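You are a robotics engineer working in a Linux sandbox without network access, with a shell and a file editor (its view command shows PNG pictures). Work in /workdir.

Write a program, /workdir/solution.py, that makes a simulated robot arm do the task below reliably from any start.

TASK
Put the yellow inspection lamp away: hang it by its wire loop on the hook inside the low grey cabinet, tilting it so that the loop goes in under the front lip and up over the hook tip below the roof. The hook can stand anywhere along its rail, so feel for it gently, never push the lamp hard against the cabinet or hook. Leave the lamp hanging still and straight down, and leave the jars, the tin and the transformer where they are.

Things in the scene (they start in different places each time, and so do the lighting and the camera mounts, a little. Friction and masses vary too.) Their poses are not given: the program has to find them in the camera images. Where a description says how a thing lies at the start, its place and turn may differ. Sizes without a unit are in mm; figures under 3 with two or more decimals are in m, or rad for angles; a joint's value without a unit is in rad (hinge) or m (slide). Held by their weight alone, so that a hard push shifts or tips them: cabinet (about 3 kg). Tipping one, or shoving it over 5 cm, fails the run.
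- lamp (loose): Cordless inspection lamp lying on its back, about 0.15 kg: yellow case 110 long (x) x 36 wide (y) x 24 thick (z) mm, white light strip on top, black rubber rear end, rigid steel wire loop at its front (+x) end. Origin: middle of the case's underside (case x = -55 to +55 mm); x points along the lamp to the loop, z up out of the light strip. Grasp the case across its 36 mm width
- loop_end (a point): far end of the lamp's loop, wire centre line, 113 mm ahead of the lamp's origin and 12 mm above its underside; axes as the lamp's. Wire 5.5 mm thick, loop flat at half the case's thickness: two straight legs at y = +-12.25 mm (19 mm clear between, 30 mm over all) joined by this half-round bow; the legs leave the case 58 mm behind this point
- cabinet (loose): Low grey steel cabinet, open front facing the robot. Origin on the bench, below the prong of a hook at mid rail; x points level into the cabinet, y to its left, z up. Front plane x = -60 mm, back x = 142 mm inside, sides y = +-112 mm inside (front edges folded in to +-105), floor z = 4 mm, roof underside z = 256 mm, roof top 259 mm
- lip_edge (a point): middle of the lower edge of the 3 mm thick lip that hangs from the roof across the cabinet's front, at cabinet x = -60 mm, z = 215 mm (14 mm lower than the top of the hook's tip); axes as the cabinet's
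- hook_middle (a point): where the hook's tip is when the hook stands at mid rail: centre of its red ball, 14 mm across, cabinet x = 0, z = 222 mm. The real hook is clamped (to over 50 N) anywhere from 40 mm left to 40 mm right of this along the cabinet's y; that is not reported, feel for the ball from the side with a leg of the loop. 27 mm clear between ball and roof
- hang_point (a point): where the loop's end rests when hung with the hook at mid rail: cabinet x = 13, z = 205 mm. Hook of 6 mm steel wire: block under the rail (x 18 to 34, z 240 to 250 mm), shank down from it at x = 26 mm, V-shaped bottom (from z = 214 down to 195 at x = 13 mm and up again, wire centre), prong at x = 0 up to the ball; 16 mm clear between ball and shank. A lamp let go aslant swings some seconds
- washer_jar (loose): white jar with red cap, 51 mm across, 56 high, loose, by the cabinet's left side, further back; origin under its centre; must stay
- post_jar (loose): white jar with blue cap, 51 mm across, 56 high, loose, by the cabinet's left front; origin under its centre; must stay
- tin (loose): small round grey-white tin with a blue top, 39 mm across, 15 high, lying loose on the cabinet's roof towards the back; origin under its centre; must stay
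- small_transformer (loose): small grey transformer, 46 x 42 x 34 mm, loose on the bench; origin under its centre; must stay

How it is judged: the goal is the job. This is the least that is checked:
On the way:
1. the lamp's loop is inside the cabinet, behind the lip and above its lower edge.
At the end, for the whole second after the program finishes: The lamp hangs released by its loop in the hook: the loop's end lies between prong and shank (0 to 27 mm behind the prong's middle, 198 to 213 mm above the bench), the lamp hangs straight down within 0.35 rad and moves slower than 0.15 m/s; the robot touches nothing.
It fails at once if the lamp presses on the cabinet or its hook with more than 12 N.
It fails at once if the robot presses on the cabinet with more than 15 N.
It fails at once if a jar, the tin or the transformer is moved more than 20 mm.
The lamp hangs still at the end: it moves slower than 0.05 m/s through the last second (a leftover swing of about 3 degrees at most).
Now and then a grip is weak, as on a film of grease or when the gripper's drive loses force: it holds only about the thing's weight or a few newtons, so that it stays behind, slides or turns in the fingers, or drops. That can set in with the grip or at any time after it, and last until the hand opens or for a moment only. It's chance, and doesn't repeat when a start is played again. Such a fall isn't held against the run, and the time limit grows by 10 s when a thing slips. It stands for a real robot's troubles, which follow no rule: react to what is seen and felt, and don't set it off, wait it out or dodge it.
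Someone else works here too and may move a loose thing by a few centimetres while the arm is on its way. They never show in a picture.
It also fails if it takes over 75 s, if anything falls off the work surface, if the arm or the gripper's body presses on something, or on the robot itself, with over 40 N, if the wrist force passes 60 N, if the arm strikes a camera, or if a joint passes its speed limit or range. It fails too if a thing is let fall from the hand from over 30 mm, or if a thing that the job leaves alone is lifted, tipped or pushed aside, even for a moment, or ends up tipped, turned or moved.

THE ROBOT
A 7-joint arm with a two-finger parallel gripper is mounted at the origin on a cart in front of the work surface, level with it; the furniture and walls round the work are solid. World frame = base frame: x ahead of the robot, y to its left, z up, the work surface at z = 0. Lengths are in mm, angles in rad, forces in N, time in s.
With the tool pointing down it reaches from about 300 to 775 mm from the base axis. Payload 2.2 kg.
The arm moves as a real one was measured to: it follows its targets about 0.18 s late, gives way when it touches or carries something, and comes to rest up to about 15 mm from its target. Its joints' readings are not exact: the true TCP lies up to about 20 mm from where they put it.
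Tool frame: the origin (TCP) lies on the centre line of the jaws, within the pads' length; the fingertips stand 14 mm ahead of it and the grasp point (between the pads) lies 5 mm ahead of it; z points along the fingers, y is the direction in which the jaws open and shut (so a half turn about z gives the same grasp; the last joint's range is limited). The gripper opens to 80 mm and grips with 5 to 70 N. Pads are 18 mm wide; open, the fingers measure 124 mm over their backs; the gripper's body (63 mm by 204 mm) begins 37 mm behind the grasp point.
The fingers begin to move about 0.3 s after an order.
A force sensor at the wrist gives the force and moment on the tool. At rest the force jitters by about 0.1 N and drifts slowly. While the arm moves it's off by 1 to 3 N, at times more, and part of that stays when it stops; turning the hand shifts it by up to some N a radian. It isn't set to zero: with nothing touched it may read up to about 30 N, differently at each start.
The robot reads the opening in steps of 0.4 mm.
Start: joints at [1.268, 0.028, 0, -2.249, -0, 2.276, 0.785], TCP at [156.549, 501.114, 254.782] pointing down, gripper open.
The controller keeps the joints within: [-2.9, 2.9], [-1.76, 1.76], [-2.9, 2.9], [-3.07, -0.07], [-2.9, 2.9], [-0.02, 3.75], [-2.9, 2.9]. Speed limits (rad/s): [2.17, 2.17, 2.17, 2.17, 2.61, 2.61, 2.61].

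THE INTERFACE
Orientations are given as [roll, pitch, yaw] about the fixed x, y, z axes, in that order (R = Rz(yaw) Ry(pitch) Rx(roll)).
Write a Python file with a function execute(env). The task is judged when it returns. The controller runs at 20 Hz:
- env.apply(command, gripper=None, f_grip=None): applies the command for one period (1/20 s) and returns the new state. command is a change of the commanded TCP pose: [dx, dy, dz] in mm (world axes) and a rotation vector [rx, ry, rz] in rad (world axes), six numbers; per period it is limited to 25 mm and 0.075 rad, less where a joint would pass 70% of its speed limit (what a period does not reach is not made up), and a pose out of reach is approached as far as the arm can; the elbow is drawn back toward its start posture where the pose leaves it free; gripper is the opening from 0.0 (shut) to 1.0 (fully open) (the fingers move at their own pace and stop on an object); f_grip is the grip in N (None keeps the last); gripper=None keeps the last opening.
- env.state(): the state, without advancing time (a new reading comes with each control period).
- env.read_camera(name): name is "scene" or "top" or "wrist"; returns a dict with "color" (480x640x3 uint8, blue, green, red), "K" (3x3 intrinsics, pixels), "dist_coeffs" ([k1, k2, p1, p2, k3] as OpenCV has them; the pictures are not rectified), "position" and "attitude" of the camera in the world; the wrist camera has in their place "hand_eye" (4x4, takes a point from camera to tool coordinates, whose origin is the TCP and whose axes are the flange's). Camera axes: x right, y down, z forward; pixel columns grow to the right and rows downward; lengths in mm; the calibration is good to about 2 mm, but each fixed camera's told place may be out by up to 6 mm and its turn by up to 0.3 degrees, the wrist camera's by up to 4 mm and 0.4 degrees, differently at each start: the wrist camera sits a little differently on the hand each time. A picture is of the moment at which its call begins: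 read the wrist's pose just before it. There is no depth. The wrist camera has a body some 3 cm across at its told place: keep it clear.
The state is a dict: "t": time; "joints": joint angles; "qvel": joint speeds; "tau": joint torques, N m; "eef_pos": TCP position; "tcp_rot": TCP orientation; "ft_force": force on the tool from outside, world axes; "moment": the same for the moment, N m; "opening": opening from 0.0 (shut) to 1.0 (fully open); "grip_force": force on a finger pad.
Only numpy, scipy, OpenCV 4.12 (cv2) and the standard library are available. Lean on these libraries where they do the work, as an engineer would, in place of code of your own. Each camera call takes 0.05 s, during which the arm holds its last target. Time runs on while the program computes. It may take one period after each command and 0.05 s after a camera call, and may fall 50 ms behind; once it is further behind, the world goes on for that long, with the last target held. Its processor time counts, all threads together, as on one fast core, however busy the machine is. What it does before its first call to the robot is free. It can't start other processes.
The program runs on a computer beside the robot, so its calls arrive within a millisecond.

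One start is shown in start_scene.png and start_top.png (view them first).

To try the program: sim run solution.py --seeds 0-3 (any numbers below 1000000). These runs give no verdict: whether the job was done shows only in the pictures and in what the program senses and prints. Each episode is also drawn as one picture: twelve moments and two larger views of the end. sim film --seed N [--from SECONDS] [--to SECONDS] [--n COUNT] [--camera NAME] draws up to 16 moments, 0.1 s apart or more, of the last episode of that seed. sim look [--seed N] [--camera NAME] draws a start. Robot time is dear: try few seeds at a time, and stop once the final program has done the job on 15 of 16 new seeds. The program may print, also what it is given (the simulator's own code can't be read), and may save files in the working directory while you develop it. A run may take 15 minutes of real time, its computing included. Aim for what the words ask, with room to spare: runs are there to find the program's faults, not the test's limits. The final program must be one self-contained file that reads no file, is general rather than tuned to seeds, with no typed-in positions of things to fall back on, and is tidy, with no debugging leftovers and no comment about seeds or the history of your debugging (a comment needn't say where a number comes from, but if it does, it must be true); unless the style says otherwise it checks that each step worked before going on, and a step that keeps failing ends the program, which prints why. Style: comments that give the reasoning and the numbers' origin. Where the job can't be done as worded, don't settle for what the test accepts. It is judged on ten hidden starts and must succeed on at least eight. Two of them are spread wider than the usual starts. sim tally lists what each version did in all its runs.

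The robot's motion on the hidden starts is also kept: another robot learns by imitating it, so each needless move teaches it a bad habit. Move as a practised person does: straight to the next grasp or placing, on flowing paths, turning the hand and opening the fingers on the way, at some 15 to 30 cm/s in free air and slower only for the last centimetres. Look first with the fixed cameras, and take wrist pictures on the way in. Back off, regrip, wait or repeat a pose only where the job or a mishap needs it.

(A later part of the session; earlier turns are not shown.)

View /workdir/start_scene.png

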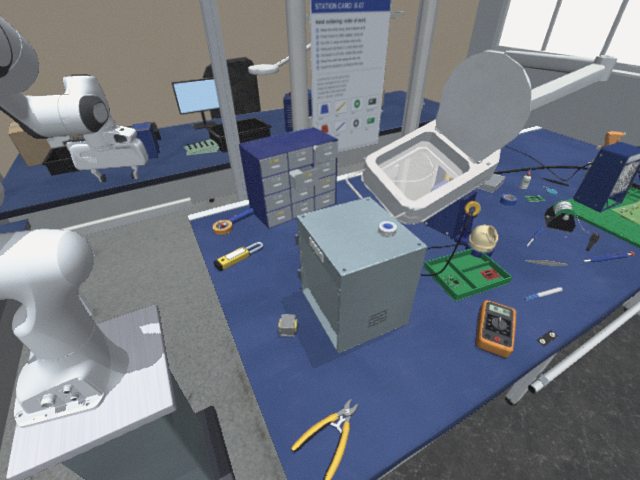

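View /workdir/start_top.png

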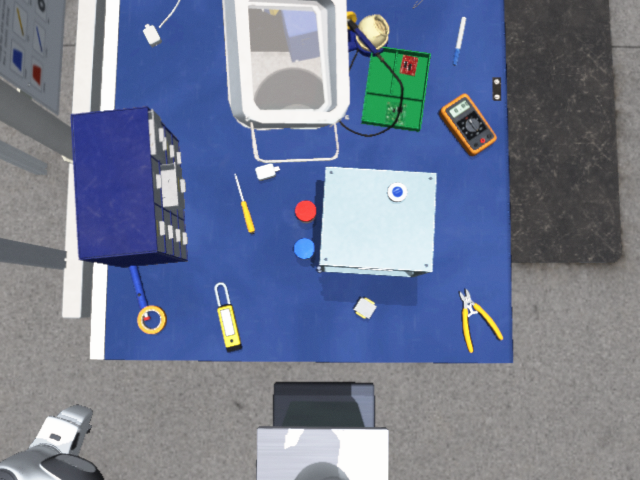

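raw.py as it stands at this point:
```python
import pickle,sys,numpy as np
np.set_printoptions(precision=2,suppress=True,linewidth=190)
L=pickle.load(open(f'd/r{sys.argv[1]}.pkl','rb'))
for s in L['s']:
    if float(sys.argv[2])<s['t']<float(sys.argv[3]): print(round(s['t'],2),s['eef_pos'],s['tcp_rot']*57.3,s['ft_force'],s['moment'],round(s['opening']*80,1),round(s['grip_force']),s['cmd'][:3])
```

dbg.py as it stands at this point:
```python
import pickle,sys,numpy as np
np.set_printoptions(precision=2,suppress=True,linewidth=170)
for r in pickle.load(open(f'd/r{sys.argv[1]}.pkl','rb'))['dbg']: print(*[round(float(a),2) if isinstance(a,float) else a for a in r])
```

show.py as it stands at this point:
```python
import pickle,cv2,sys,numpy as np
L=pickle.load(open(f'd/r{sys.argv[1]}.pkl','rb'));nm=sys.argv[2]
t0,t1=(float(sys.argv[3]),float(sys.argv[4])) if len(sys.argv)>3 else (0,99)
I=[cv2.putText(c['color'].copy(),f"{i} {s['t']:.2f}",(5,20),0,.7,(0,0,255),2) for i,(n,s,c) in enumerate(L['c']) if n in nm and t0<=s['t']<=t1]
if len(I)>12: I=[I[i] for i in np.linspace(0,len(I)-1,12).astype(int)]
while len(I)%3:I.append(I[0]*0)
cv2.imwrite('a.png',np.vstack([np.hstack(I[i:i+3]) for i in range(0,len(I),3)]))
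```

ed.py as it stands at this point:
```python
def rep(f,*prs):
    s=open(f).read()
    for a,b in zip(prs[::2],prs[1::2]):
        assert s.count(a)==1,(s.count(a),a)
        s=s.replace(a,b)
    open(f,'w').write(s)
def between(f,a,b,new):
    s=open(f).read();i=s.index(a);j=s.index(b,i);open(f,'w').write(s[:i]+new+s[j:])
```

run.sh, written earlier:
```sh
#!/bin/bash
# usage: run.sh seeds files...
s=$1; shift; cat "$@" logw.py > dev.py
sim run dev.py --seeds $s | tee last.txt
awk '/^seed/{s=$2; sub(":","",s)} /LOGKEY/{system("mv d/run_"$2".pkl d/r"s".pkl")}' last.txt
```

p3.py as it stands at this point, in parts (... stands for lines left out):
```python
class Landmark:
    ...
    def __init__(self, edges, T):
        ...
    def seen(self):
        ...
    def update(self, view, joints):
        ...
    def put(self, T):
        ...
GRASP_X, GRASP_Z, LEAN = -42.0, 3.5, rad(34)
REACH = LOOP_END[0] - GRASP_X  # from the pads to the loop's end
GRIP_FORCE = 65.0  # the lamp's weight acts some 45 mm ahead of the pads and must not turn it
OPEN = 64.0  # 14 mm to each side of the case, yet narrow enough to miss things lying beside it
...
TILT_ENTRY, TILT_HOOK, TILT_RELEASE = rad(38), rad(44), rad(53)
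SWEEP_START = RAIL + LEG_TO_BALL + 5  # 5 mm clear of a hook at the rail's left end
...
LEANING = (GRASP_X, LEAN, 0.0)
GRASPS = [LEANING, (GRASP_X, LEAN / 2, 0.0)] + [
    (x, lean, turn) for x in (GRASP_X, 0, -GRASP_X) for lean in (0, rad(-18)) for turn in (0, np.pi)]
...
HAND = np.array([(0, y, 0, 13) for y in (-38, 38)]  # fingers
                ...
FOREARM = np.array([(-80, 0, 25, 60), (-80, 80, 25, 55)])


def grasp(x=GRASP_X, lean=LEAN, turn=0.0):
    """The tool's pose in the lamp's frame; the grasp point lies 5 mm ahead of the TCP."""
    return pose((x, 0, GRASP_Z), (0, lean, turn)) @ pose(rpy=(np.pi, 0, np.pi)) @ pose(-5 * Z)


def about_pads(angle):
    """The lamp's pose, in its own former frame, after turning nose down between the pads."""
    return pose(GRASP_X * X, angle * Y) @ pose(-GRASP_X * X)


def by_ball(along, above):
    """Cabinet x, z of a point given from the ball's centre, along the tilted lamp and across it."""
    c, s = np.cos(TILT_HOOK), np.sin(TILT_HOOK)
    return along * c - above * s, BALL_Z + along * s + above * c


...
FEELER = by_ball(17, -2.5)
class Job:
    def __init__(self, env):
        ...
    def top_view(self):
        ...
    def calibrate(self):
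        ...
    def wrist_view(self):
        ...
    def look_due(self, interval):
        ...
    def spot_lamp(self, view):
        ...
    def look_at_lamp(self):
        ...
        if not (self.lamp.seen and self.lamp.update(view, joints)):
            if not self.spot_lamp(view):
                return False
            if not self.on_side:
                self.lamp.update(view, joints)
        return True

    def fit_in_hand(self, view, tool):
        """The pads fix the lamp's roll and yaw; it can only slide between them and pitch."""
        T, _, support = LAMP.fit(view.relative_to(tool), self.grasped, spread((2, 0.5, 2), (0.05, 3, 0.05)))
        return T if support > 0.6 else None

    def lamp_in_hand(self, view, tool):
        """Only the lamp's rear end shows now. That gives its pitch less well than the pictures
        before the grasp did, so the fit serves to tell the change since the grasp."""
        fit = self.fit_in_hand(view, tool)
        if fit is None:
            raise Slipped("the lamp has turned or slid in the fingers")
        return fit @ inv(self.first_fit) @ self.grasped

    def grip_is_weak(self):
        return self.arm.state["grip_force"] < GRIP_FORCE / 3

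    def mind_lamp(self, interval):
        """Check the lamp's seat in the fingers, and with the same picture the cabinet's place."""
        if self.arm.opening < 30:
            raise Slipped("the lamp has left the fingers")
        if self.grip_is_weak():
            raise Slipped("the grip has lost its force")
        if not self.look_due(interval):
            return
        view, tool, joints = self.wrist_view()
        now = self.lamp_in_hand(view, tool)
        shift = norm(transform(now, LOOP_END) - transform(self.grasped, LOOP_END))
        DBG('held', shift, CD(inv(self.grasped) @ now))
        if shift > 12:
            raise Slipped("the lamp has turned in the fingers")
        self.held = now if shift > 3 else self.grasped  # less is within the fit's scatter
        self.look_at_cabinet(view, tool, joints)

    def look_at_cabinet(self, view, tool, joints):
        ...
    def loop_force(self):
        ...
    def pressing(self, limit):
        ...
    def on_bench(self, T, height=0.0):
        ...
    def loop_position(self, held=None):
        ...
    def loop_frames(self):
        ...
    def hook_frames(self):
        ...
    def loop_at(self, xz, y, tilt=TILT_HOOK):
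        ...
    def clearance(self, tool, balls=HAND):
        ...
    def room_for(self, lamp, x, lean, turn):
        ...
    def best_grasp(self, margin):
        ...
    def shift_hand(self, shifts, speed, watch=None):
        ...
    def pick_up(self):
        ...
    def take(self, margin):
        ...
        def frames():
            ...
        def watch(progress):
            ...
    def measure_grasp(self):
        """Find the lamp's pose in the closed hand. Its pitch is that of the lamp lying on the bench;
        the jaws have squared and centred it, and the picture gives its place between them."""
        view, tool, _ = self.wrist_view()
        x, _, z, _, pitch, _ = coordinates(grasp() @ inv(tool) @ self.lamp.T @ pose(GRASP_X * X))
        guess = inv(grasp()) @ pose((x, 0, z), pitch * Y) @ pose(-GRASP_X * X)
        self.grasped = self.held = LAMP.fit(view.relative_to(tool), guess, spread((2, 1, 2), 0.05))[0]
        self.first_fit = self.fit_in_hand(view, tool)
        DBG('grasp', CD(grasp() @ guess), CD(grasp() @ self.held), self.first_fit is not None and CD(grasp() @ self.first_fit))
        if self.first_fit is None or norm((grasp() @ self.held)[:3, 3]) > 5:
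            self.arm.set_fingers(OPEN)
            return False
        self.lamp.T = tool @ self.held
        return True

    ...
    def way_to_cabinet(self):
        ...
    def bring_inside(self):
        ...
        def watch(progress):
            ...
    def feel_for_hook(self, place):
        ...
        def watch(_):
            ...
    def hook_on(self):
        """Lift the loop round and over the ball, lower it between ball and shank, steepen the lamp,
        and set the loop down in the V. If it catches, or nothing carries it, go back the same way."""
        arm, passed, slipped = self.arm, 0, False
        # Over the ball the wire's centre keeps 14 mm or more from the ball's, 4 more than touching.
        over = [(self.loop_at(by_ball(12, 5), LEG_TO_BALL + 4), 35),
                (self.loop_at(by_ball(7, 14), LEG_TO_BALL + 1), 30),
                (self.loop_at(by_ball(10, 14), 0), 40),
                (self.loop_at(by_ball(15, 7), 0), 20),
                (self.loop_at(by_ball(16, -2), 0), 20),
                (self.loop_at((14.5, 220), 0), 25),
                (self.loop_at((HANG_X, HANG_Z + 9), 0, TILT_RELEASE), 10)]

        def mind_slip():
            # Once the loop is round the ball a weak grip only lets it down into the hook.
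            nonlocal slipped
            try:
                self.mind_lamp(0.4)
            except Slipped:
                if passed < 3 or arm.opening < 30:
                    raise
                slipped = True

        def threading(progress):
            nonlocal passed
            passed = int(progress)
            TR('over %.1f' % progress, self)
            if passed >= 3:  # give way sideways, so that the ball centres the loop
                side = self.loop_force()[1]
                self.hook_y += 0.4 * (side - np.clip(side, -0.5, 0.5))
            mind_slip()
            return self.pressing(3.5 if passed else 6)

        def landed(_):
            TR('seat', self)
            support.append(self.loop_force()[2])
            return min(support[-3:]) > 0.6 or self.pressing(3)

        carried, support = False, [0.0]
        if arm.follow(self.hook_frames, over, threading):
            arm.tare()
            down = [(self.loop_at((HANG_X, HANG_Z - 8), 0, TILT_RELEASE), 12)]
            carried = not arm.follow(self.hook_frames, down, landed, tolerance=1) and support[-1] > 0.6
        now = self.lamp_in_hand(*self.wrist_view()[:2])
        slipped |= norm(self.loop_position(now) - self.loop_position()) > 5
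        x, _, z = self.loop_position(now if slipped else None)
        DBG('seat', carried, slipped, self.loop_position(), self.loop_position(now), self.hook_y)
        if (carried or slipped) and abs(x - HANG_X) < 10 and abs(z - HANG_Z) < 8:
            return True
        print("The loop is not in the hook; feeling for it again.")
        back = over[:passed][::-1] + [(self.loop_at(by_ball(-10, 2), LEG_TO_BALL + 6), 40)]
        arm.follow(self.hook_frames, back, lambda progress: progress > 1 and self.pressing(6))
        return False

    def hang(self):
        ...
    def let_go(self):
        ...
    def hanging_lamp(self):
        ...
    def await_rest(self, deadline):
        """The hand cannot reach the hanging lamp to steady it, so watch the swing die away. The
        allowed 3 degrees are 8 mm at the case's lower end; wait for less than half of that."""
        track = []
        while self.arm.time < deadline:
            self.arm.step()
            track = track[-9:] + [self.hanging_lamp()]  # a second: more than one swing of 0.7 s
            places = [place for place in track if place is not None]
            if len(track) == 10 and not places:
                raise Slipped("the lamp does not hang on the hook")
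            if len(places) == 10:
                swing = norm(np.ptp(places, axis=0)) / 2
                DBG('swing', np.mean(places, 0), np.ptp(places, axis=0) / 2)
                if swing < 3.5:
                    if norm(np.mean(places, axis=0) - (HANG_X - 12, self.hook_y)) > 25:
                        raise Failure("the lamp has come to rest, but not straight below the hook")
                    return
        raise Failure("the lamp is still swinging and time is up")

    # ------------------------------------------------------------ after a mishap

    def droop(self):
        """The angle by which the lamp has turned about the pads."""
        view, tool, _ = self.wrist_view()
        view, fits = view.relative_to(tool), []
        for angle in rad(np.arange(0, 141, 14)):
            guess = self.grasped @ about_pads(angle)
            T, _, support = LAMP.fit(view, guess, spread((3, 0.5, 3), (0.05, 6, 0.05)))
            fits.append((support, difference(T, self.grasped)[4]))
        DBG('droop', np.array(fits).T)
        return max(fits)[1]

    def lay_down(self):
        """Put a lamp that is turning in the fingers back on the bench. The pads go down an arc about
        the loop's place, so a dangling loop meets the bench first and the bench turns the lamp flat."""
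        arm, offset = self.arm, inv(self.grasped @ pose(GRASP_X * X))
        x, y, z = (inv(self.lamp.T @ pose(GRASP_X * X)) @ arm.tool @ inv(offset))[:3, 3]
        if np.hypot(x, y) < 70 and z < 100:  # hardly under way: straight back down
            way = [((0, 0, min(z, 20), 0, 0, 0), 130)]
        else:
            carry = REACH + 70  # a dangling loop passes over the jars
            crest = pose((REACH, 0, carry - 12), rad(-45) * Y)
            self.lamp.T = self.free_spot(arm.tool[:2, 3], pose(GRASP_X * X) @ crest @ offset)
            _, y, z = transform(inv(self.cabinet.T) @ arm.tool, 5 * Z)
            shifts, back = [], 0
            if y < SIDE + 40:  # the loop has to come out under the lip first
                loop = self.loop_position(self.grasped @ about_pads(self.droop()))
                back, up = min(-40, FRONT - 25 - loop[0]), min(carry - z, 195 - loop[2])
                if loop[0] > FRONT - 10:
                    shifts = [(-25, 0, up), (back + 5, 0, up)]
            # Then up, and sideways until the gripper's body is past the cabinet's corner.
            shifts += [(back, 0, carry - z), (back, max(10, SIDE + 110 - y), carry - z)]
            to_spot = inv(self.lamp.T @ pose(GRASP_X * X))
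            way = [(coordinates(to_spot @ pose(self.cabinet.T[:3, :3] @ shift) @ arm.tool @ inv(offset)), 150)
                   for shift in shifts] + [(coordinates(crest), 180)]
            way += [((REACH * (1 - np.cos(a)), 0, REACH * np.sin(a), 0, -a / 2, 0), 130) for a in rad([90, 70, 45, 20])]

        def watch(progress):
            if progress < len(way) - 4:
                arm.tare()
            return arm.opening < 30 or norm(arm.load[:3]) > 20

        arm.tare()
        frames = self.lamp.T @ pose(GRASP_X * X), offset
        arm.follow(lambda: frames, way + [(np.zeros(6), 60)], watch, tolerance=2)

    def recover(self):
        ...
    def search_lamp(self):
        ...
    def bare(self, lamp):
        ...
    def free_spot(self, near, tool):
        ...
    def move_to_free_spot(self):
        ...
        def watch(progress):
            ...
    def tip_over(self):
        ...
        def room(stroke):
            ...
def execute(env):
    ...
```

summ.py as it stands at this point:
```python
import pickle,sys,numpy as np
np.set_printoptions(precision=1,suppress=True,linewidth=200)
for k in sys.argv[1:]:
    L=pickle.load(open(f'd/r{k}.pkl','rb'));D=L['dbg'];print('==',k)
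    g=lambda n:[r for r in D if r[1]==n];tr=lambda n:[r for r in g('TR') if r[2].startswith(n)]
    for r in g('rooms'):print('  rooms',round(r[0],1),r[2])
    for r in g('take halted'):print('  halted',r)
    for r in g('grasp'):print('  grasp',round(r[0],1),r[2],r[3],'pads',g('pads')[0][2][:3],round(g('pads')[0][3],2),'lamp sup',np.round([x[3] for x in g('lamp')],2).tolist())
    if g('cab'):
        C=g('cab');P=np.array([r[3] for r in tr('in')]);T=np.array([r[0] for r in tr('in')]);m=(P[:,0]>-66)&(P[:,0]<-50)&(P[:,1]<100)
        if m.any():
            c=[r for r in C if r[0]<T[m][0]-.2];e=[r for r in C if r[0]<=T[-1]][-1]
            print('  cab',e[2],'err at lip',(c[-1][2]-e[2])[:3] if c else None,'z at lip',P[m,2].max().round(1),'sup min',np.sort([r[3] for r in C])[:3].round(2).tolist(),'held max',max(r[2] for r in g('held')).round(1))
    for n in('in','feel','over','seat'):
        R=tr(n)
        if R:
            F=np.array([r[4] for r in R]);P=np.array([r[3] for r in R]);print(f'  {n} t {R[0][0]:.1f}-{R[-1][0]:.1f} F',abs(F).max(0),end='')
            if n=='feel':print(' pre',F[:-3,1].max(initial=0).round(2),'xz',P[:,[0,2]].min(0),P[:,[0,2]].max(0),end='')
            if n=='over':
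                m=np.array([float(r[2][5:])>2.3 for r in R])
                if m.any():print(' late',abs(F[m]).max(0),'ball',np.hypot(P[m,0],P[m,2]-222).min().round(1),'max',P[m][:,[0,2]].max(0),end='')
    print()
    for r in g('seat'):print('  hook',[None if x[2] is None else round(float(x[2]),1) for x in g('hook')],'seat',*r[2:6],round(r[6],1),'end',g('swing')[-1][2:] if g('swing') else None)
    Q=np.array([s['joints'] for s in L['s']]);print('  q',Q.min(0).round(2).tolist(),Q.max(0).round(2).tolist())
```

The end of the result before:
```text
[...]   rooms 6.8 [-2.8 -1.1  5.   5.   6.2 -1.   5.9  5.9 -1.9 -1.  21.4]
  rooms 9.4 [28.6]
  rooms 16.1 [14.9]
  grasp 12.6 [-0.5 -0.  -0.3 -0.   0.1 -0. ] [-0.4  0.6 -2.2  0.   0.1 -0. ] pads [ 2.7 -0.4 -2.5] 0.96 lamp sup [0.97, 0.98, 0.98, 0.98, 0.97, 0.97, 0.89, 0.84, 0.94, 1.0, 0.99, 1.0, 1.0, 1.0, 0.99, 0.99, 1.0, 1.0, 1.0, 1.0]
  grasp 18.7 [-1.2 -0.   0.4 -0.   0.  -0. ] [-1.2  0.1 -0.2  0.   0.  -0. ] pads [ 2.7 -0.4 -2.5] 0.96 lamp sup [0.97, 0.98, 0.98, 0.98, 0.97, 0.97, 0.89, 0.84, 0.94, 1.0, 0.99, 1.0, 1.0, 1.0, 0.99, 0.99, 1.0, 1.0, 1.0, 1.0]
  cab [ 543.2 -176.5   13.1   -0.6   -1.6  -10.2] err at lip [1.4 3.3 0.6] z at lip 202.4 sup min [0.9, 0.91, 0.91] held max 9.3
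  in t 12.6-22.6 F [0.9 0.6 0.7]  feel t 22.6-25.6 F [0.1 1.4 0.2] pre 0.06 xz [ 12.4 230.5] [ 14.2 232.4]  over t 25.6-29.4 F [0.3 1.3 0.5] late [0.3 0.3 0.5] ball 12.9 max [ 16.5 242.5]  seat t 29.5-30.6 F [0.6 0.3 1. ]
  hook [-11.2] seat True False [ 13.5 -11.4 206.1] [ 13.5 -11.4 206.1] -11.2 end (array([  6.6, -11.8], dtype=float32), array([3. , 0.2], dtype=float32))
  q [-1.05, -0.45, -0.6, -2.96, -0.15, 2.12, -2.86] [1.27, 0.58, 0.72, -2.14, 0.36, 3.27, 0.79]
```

```bash
cd /workdir; python3 raw.py 12 5.7 6.9 | cut -c1-160; python3 dbg.py 1 | grep -E "over|held" | tail -14 | cut -c1-120;  python3 show.py 1 wrist,top 18 28
```

View /workdir/a.png

```text
5.75 [542.25 133.87  29.4 ] [-179.14    0.98 -150.05] [1.77 5.56 0.52] [-0.33  0.28  0.12] 35.4 65 [-0.23 -0.14  0.09]
5.8 [542.28 133.84  29.39] [-179.11    0.96 -150.05] [0.68 5.54 2.36] [-0.28  0.51  0.14] 35.4 65 [-0.13 -0.18  0.17]
5.85 [542.27 133.85  29.38] [-179.1     0.95 -150.06] [1.   5.35 2.05] [-0.26  0.45  0.16] 35.4 65 [-0.62  0.36  3.38]
5.9 [542.28 133.83  29.4 ] [-179.09    0.94 -150.11] [ 2.08  5.77 -0.36] [-0.23  0.19  0.15] 35.4 65 [-1.05  0.74  5.74]
5.95 [542.33 133.82  29.49] [-179.08    0.94 -150.28] [ 2.76  5.76 -2.66] [-0.27  0.11  0.14] 35.4 37 [-1.46  0.94  2.41]
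6.0 [542.48 133.9   29.77] [-179.04    0.96 -150.6 ] [ 2.63  5.53 -2.9 ] [-0.33  0.08  0.16] 35.8 9 [-3.31  1.46  0.92]
6.05 [542.84 134.21  30.53] [-179.02    1.03 -151.14] [ 3.05  5.67 -2.55] [-0.37  0.12  0.19] 35.8 7 [  7.14  -2.93 -10.77]
6.1 [543.15 134.79  31.37] [-179.02    1.12 -151.56] [ 3.2   5.27 -0.45] [-0.32  0.07  0.11] 35.8 7 [-1.16  0.15  1.35]
6.15 [543.09 135.25  31.38] [-179.02    1.11 -151.33] [ 2.89  5.25 -0.55] [-0.33 -0.02  0.14] 35.8 7 [-0.77 -0.26  0.32]
6.2 [542.98 135.32  31.2 ] [-179.02    1.07 -151.11] [ 2.32  6.19 -0.43] [-0.18  0.06  0.09] 35.8 7 [-0.44 -0.39  0.45]
6.25 [542.87 135.29  31.  ] [-179.04    1.04 -150.95] [ 2.15  6.21 -0.98] [-0.15  0.09  0.09] 35.8 7 [ 0.1  -0.29 -0.26]
6.3 [542.77 135.24  30.82] [-179.08    1.03 -150.86] [ 2.27  6.29 -1.06] [-0.12  0.09  0.09] 35.8 7 [ 0.44 -0.2  -0.71]
6.35 [542.77 135.14  30.72] [-179.12    1.02 -150.8 ] [ 2.62  6.19 -1.04] [-0.11  0.11  0.1 ] 35.8 7 [ 0.45 -0.23 -0.74]
6.4 [542.75 134.88  30.61] [-179.13    1.   -150.74] [ 2.81  5.59 -1.83] [-0.24  0.12  0.14] 38.0 0 [ 0.22 -0.13 -0.6 ]
6.45 [542.84 134.44  30.55] [-179.13    0.99 -150.66] [ 3.15  5.53 -1.94] [-0.24  0.1   0.14] 42.0 0 [ 0.03  0.15 -0.23]
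6.5 [542.92 133.93  30.46] [-179.11    0.96 -150.57] [ 2.68  5.55 -1.49] [-0.24  0.07  0.13] 46.5 0 [-0.13  0.39 -0.18]
6.55 [542.97 133.51  30.38] [-179.09    0.94 -150.51] [ 2.21  5.58 -1.78] [-0.26  0.09  0.12] 51.2 0 [-0.13  0.48  0.04]
6.6 [542.99 133.32  30.3 ] [-179.09    0.93 -150.48] [ 2.65  5.46 -1.64] [-0.26  0.07  0.13] 56.4 0 [-0.22  0.43  0.21]
6.65 [542.97 133.35  30.25] [-179.1     0.92 -150.48] [ 2.69  5.3  -1.09] [-0.26  0.08  0.13] 60.8 0 [-0.1   0.1   0.09]
6.7 [542.84 133.57  30.12] [-179.11    0.91 -150.5 ] [ 2.54  5.52 -1.22] [-0.26  0.09  0.13] 63.0 0 [-0.03 -0.14 -0.02]
6.75 [542.74 133.95  30.05] [-179.12    0.91 -150.53] [ 2.87  5.81 -0.81] [-0.27  0.09  0.13] 63.8 0 [ 0.15 -0.33  0.07]
6.8 [542.72 134.29  30.04] [-179.12    0.92 -150.53] [ 2.84  6.12 -0.97] [-0.26  0.09  0.14] 63.8 0 [ 0.08 -0.49 -0.02]
18.05 TR over 4.8 [  5.49 -11.35 238.37] [0.19 0.06 0.25] [ 6.8  -1.2  -4.85]
18.1 TR over 4.9 [  6.97 -11.63 237.97] [ 0.31 -0.02  0.42] [ 5.83 -1.03 -5.28]
18.15 TR over 5.0 [  8.43 -11.91 237.92] [ 0.34 -0.03  0.46] [ 4.74 -0.87 -6.07]
18.2 TR over 5.1 [  9.61 -12.13 237.7 ] [ 0.37 -0.05  0.5 ] [ 3.82 -0.76 -6.84]
18.3 TR over 5.3 [ 11.02 -12.36 236.36] [ 0.38 -0.01  0.51] [ 2.79 -0.64 -7.36]
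18.35 TR over 5.4 [ 11.35 -12.34 235.28] [ 0.33 -0.01  0.45] [ 2.7  -0.69 -7.69]
18.4 TR over 5.5 [ 11.53 -12.32 233.76] [ 0.32 -0.08  0.43] [ 2.72 -0.71 -7.63]
18.45 TR over 5.6 [ 11.71 -12.29 232.01] [ 0.31 -0.06  0.41] [ 2.71 -0.73 -7.33]
18.5 TR over 5.7 [ 11.96 -12.27 230.2 ] [ 0.3  -0.02  0.4 ] [ 2.59 -0.75 -6.92]
18.55 TR over 5.8 [ 12.33 -12.15 228.4 ] [ 0.33 -0.04  0.44] [ 2.33 -0.88 -6.37]
18.6 TR over 5.9 [ 12.74 -12.21 226.75] [ 0.34 -0.02  0.46] [ 1.97 -0.84 -5.8 ]
18.65 TR over 6.0 [ 13.15 -12.26 225.18] [ 0.37 -0.04  0.49] [ 1.57 -0.81 -5.04]
18.7 TR over 6.1 [ 13.55 -12.38 223.9 ] [ 0.38 -0.01  0.5 ] [ 1.13 -0.71 -4.36]
18.75 TR over 6.1 [ 13.85 -12.64 222.91] [ 0.35 -0.03  0.45] [ 0.75 -0.49 -3.96]
```

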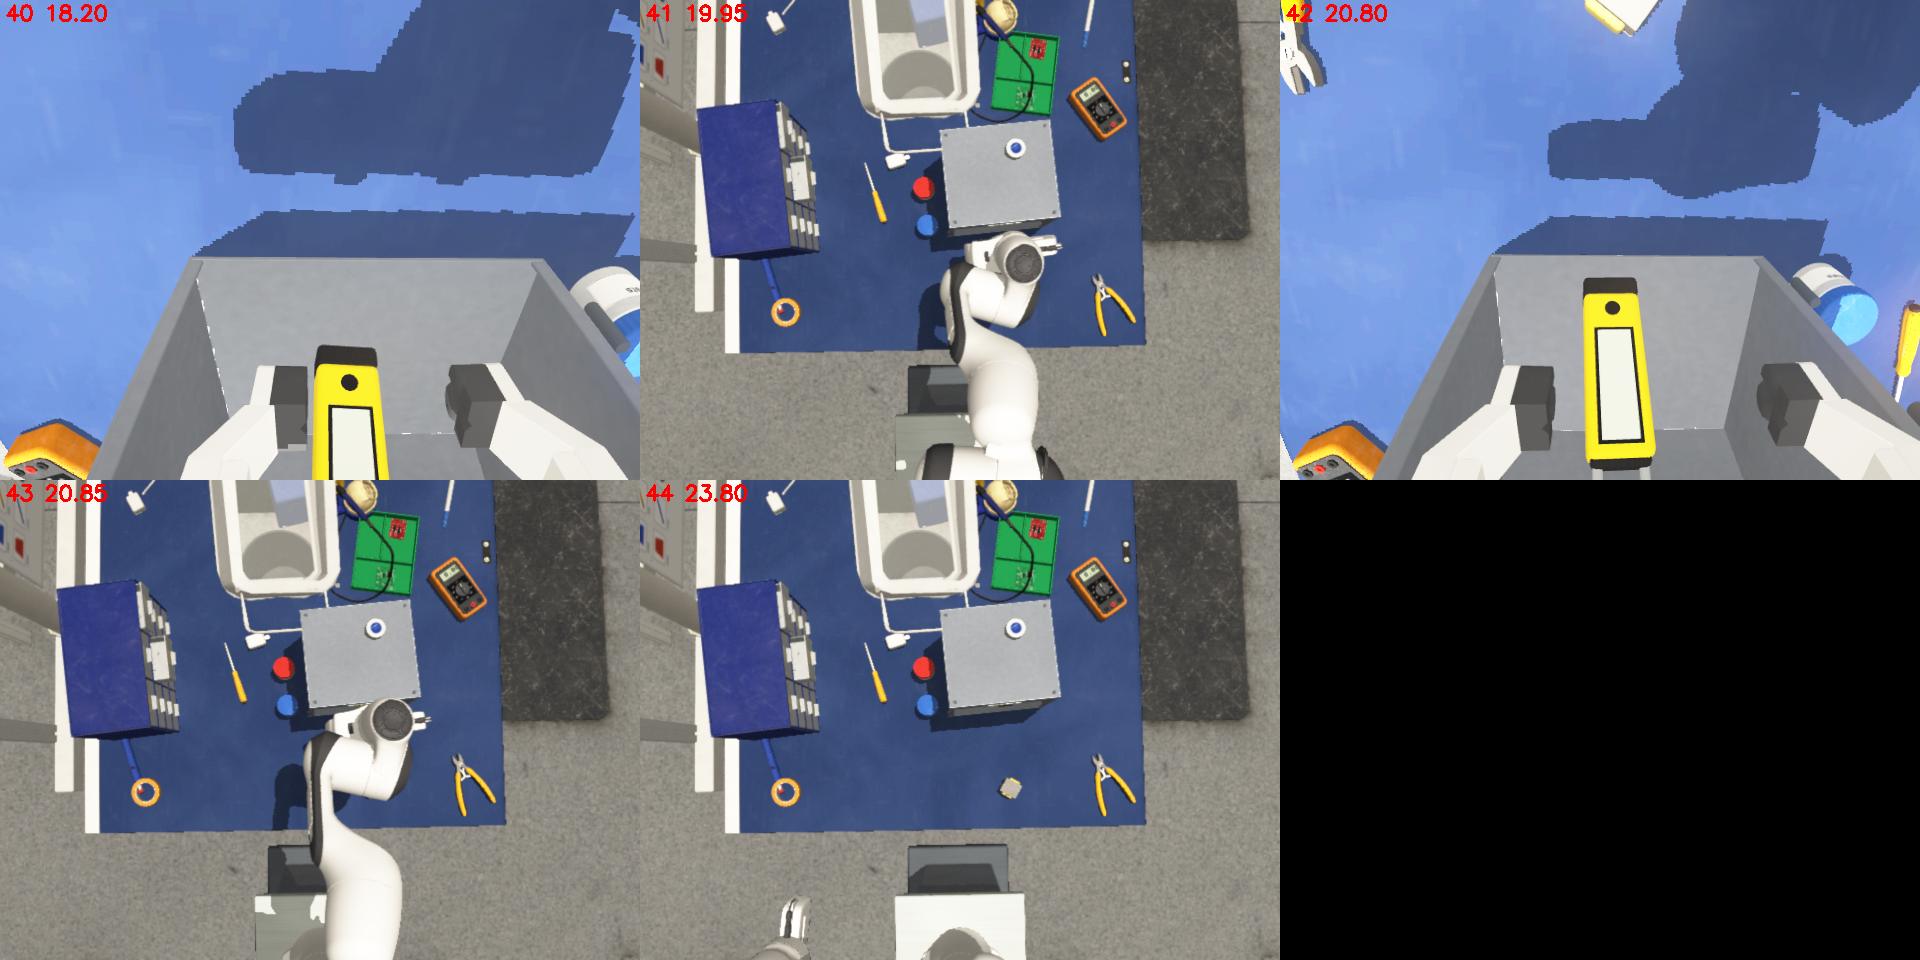

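```bash
cd /workdir; python3 - <<'E'
from ed import *
between('p3.py','        def mind_slip():','        def landed(_):','''        def threading(progress):
            nonlocal passed, slipped
            passed = int(progress)
            TR('over %.1f' % progress, self)
            if passed >= 3:  # give way sideways, so that the ball centres the loop
                side = self.loop_force()[1]
                self.hook_y += 0.4 * (side - np.clip(side, -0.5, 0.5))
            try:
                self.mind_lamp(0.4)
            except Slipped:
                slipped = True
            # Once the loop is over the ball, a weak grip only lets it down into the hook: carry on.
            return (slipped and passed < 3) or arm.opening < 30 or self.pressing(3.5 if passed else 6)

''')
between('p3.py','        now = self.lamp_in_hand(*self.wrist_view()[:2])','        print("The loop is not in the hook','''        now = self.turned_lamp()
        if now is None:  # it has dropped, perhaps onto the hook: the look after letting go will tell
            return True
        DBG('seat', carried, slipped, self.loop_position(), self.loop_position(now), self.hook_y)
        if slipped or norm(self.loop_position(now) - self.loop_position()) > 5:
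            x, y, z = self.loop_position(now)
            if abs(x - HANG_X) < 12 and abs(y - self.hook_y) < 10 and HANG_Z - 10 < z < BALL_Z + 6:
                return True
            raise Slipped("the lamp has turned in the fingers")
        x, _, z = self.loop_position()
        if carried and abs(x - HANG_X) < 10 and abs(z - HANG_Z) < 8:
            return True
''')
between('p3.py','    def droop(self):','    def lay_down','')
between('p3.py','    def fit_in_hand','    def grip_is_weak','''    def fit_in_hand(self, view, tool, droop=0.0):
        """The pads fix the lamp's roll and yaw; it can only slide between them and pitch. The fit
        starts from the lamp as grasped, turned nose down about the pads by the angle droop."""
        guess = self.grasped @ pose(GRASP_X * X, droop * Y) @ pose(-GRASP_X * X)
        T, _, support = LAMP.fit(view.relative_to(tool), guess, spread((2, 0.5, 2), (0.05, 3, 0.05)))
        return T, support

    def lamp_in_hand(self, fit):
        """Only the lamp's rear end shows now. That gives its pitch less well than the pictures
        before the grasp did, so a fit serves to tell the change since the grasp."""
        return fit @ inv(self.first_fit) @ self.grasped

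    def turned_lamp(self):
        """The lamp's pose in the hand however far it has turned, or None if it is gone."""
        if self.arm.opening < 30:
            return None
        view, tool, _ = self.wrist_view()
        fits = []
        for droop in rad(np.arange(0, 141, 10)):
            fits.append(self.fit_in_hand(view, tool, droop))
            if fits[-1][1] > 0.75 and abs(difference(fits[-1][0], self.grasped)[4] - droop) < rad(5):
                return self.lamp_in_hand(fits[-1][0])
        return max(fits, key=lambda fit: fit[1])[0]

''')
rep('p3.py','''        now = self.lamp_in_hand(view, tool)
''','''        fit, support = self.fit_in_hand(view, tool)
        now = self.lamp_in_hand(fit)
''',"        if shift > 12:","        if shift > 12 or support < 0.6:","DBG('held', shift, CD(inv(self.grasped) @ now))","DBG('held', shift, CD(inv(self.grasped) @ now), support)",
"        self.first_fit = self.fit_in_hand(view, tool)","        self.first_fit, support = self.fit_in_hand(view, tool)",
"if self.first_fit is None or norm","if support < 0.6 or norm",
'''def about_pads(angle):
    """The lamp's pose, in its own former frame, after turning nose down between the pads."""
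    return pose(GRASP_X * X, angle * Y) @ pose(-GRASP_X * X)


''','',"self.grasped @ about_pads(self.droop())","self.turned_lamp()",
'''            if progress < len(way) - 4:
                arm.tare()
            return arm.opening < 30 or norm(arm.load[:3]) > 20
''','''            # Turning the lamp flat may take some force, but the cabinet and its hook must get little.
            landing = progress > len(way) - 4
            if 2 < progress and not landing:
                arm.tare()
            return arm.opening < 30 or norm(arm.load[:3]) > (20 if landing else 7)
''','raise Failure("the lamp has come to rest, but','raise Slipped("the lamp has come to rest, but')
rep('summ.py',"'held max',","'held sup',round(min(r[4] for r in g('held')),2),'held max',")
E
./run.sh 14,20,22,23 p1.py p2.py p3.py; python3 summ.py 14 20 22 23
```

```text
seed 14: ran (35.75 s)
  peaks (forces smoothed over 0.04 s; joint_speed as a share of its limit): {'wrist_N': 3.1, 'joint_speed': 0.61}
  printed:
    The lamp hangs still on the hook.
    LOGKEY 463682
seed 20: ran (33.85 s)
  peaks (forces smoothed over 0.04 s; joint_speed as a share of its limit): {'wrist_N': 2.46, 'joint_speed': 0.59}; upsets: ['lamp was moved 26 mm at 1.9 s']
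  printed:
    The lamp hangs still on the hook.
    LOGKEY 493964
seed 22: ran (39.6 s)
  peaks (forces smoothed over 0.04 s; joint_speed as a share of its limit): {'wrist_N': 10.74, 'joint_speed': 0.57}
  printed:
    Mishap: the grip has lost its force; taking it again.
    The lamp hangs still on the hook.
    LOGKEY 489910
seed 23: ran (30.3 s, 0.05 s of it while the program computed)
  peaks (forces smoothed over 0.04 s; joint_speed as a share of its limit): {'wrist_N': 2.53, 'joint_speed': 0.63}; upsets: ['lamp was moved 27 mm at 2.1 s']
  printed:
    The lamp hangs still on the hook.
    LOGKEY 470829
seed 14 drawn, picture: /workdir/pics/film_34_14.png
seed 20 drawn, picture: /workdir/pics/film_34_20.png
seed 22 drawn, picture: /workdir/pics/film_34_22.png
seed 23 drawn, picture: /workdir/pics/film_34_23.png
4 run
== 14
  rooms 0.1 [-27.   -9.7  25.8]
  rooms 7.2 [29.8]
  grasp 9.6 [-1.  -0.   1.7 -0.   0.   0. ] [ 0.  -0.1  0.3  0.   0.  -0. ] pads [-0.5  0.8 -1.1] 0.97 lamp sup [0.91, 0.93, 0.99, 0.97, 0.97, 0.89, 0.91, 0.93, 0.94, 0.98, 1.0]
  cab [ 672.7 -141.5   15.2   -1.2   -1.3    3.5] err at lip [15.3 -5.6 -9.1] z at lip 198.8 sup min [0.67, 0.78, 0.85] held sup 0.74 held max 10.6
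  in t 9.7-14.0 F [1.  0.6 0.6]  feel t 14.1-16.1 F [0.1 2.  0.1] pre 0.1 xz [ 12.6 229.2] [ 15.7 234.3]  over t 16.1-19.9 F [0.3 1.3 0.4] late [0.3 0.2 0.4] ball 13.5 max [ 16.3 243.7]  seat t 19.9-21.1 F [0.4 0.3 0.8]
  hook [9.7] seat True False [ 13.1   9.8 206.9] [ 12.2   9.7 207.7] 9.7 end (array([3.6, 9.8], dtype=float32), array([2.6, 0.8], dtype=float32))
  q [-0.73, -0.09, -0.2, -2.74, -0.04, 2.12, -2.82] [1.27, 0.64, 0.48, -2.0, 0.23, 3.16, 0.79]
== 20
  rooms 0.1 [111.7]
  grasp 5.3 [-1.1  0.   1.6 -0.  -0.   0. ] [-1.1  0.5 -0.2  0.  -0.  -0. ] pads [ 1.7  0.  -1.7] 0.99 lamp sup [1.0, 1.0, 1.0, 1.0, 1.0, 1.0, 1.0]
  cab [ 600.3 -310.2   15.5   -0.9   -1.6   -2.9] err at lip [ 2.6  3.2 -0.6] z at lip 197.4 sup min [0.72, 0.73, 0.73] held sup 0.81 held max 0.8
  in t 5.3-9.9 F [1.4 0.7 0.5]  feel t 9.9-12.6 F [0.1 1.9 0.1] pre 0.09 xz [ 12.  230.4] [ 14.5 232.4]  over t 12.7-16.4 F [0.3 1.7 0.4] late [0.3 0.3 0.4] ball 12.9 max [ 17.5 244. ]  seat t 16.4-17.8 F [0.9 0.1 1.6]
  hook [-3.3] seat True False [ 13.6  -3.1 205.8] [ 13.7  -3.2 205.6] -3.3 end (array([ 0. , -8.9], dtype=float32), array([2.9, 0.3], dtype=float32))
  q [-1.46, -0.19, -0.51, -2.78, -0.29, 2.14, -2.86] [1.27, 0.55, 0.84, -2.18, 0.25, 3.03, 0.79]
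== 22
  rooms 0.1 [-29.8 -27.   -7.6   0.8  12.5]
  rooms 7.4 [42.4]
  rooms 8.0 [41.6]
  rooms 8.6 [42.6]
  rooms 8.8 [43.2]
  rooms 11.9 [46.9]
  halted (8.0, 'take halted', array([ 0.1,  1.3,  0.9,  0.2, -0. ,  0. ]))
  halted (8.6, 'take halted', array([-0.9,  2. , -0.7,  0.3,  0.1,  0.1]))
  halted (8.8, 'take halted', array([-0.1,  1.8, -7.2,  0.2,  0.3,  0. ]))
  grasp 11.0 [-0.8 -0.   1.6 -0.  -0.2 -0. ] [ 0.2 -0.1 -0.3  0.  -0.2 -0. ] pads [-0.3  0.3  0.8] 1.0 lamp sup [0.89, 0.88, 0.93, 0.94, 0.84, 0.78, 0.98, 0.87, 0.88, 0.95, 0.94, 0.89, 0.97, 1.0, 1.0, 1.0, 1.0, 1.0, 1.0, 1.0]
  grasp 12.8 [-0.4 -0.   0.5 -0.  -0.  -0. ] [-0.2  0.3 -0.1  0.  -0.  -0. ] pads [-0.3  0.3  0.8] 1.0 lamp sup [0.89, 0.88, 0.93, 0.94, 0.84, 0.78, 0.98, 0.87, 0.88, 0.95, 0.94, 0.89, 0.97, 1.0, 1.0, 1.0, 1.0, 1.0, 1.0, 1.0]
  cab [ 655.3 -283.3   14.8   -1.1   -1.1   -0.3] err at lip [ 4.2  1.5 -2.1] z at lip 199.1 sup min [0.85, 0.85, 0.86] held sup 0.91 held max 1.4
  in t 11.1-17.4 F [0.7 0.6 0.5]  feel t 17.4-20.0 F [0.1 1.8 0.1] pre 0.11 xz [ 13.3 229.7] [ 14.6 233. ]  over t 20.1-23.9 F [0.2 1.6 0.3] late [0.2 0.2 0.3] ball 13.3 max [ 18.1 244. ]  seat t 23.9-25.2 F [0.6 0.5 1. ]
  hook [-2.3] seat True False [ 13.6  -1.6 205.7] [ 14.1  -1.6 205.2] -2.3 end (array([ 0.7, -4.7], dtype=float32), array([2.4, 0.2], dtype=float32))
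  q [-1.11, -0.07, -0.57, -2.67, -0.75, 2.15, -2.86] [1.27, 0.65, 0.6, -2.02, 0.2, 3.23, 0.79]
== 23
  rooms 0.1 [64.4]
  grasp 5.7 [-1.8 -0.   1.6 -0.   0.  -0. ] [-1.9  0.3  0.2  0.   0.  -0. ] pads [ 0.8  0.1 -3.7] 0.89 lamp sup [0.92, 0.94, 0.95, 0.97, 0.98, 1.0, 1.0, 1.0]
  cab [ 681.6 -145.7   15.8   -0.3   -2.   -11.2] err at lip [ 2.6  1.5 -0.9] z at lip 202.4 sup min [0.89, 0.9, 0.92] held sup 0.88 held max 0.5
  in t 5.7-9.6 F [0.9 0.5 0.6]  feel t 9.7-11.6 F [0.1 1.2 0.1] pre 0.11 xz [ 12.8 230.1] [ 16.3 231.1]  over t 11.7-15.5 F [0.3 0.9 0.4] late [0.3 0.2 0.4] ball 12.9 max [ 18.5 242.5]  seat t 15.6-16.6 F [0.7 0.2 1.3]
  hook [12.3] seat True False [ 13.1  12.4 207.5] [ 12.9  12.4 207.6] 12.3 end (array([ 5.4, 12.5], dtype=float32), array([3. , 0.7], dtype=float32))
  q [-0.15, -0.13, -0.46, -2.53, -0.05, 1.92, -2.49] [1.27, 0.77, 0.0, -1.73, 0.16, 3.08, 0.79]
```

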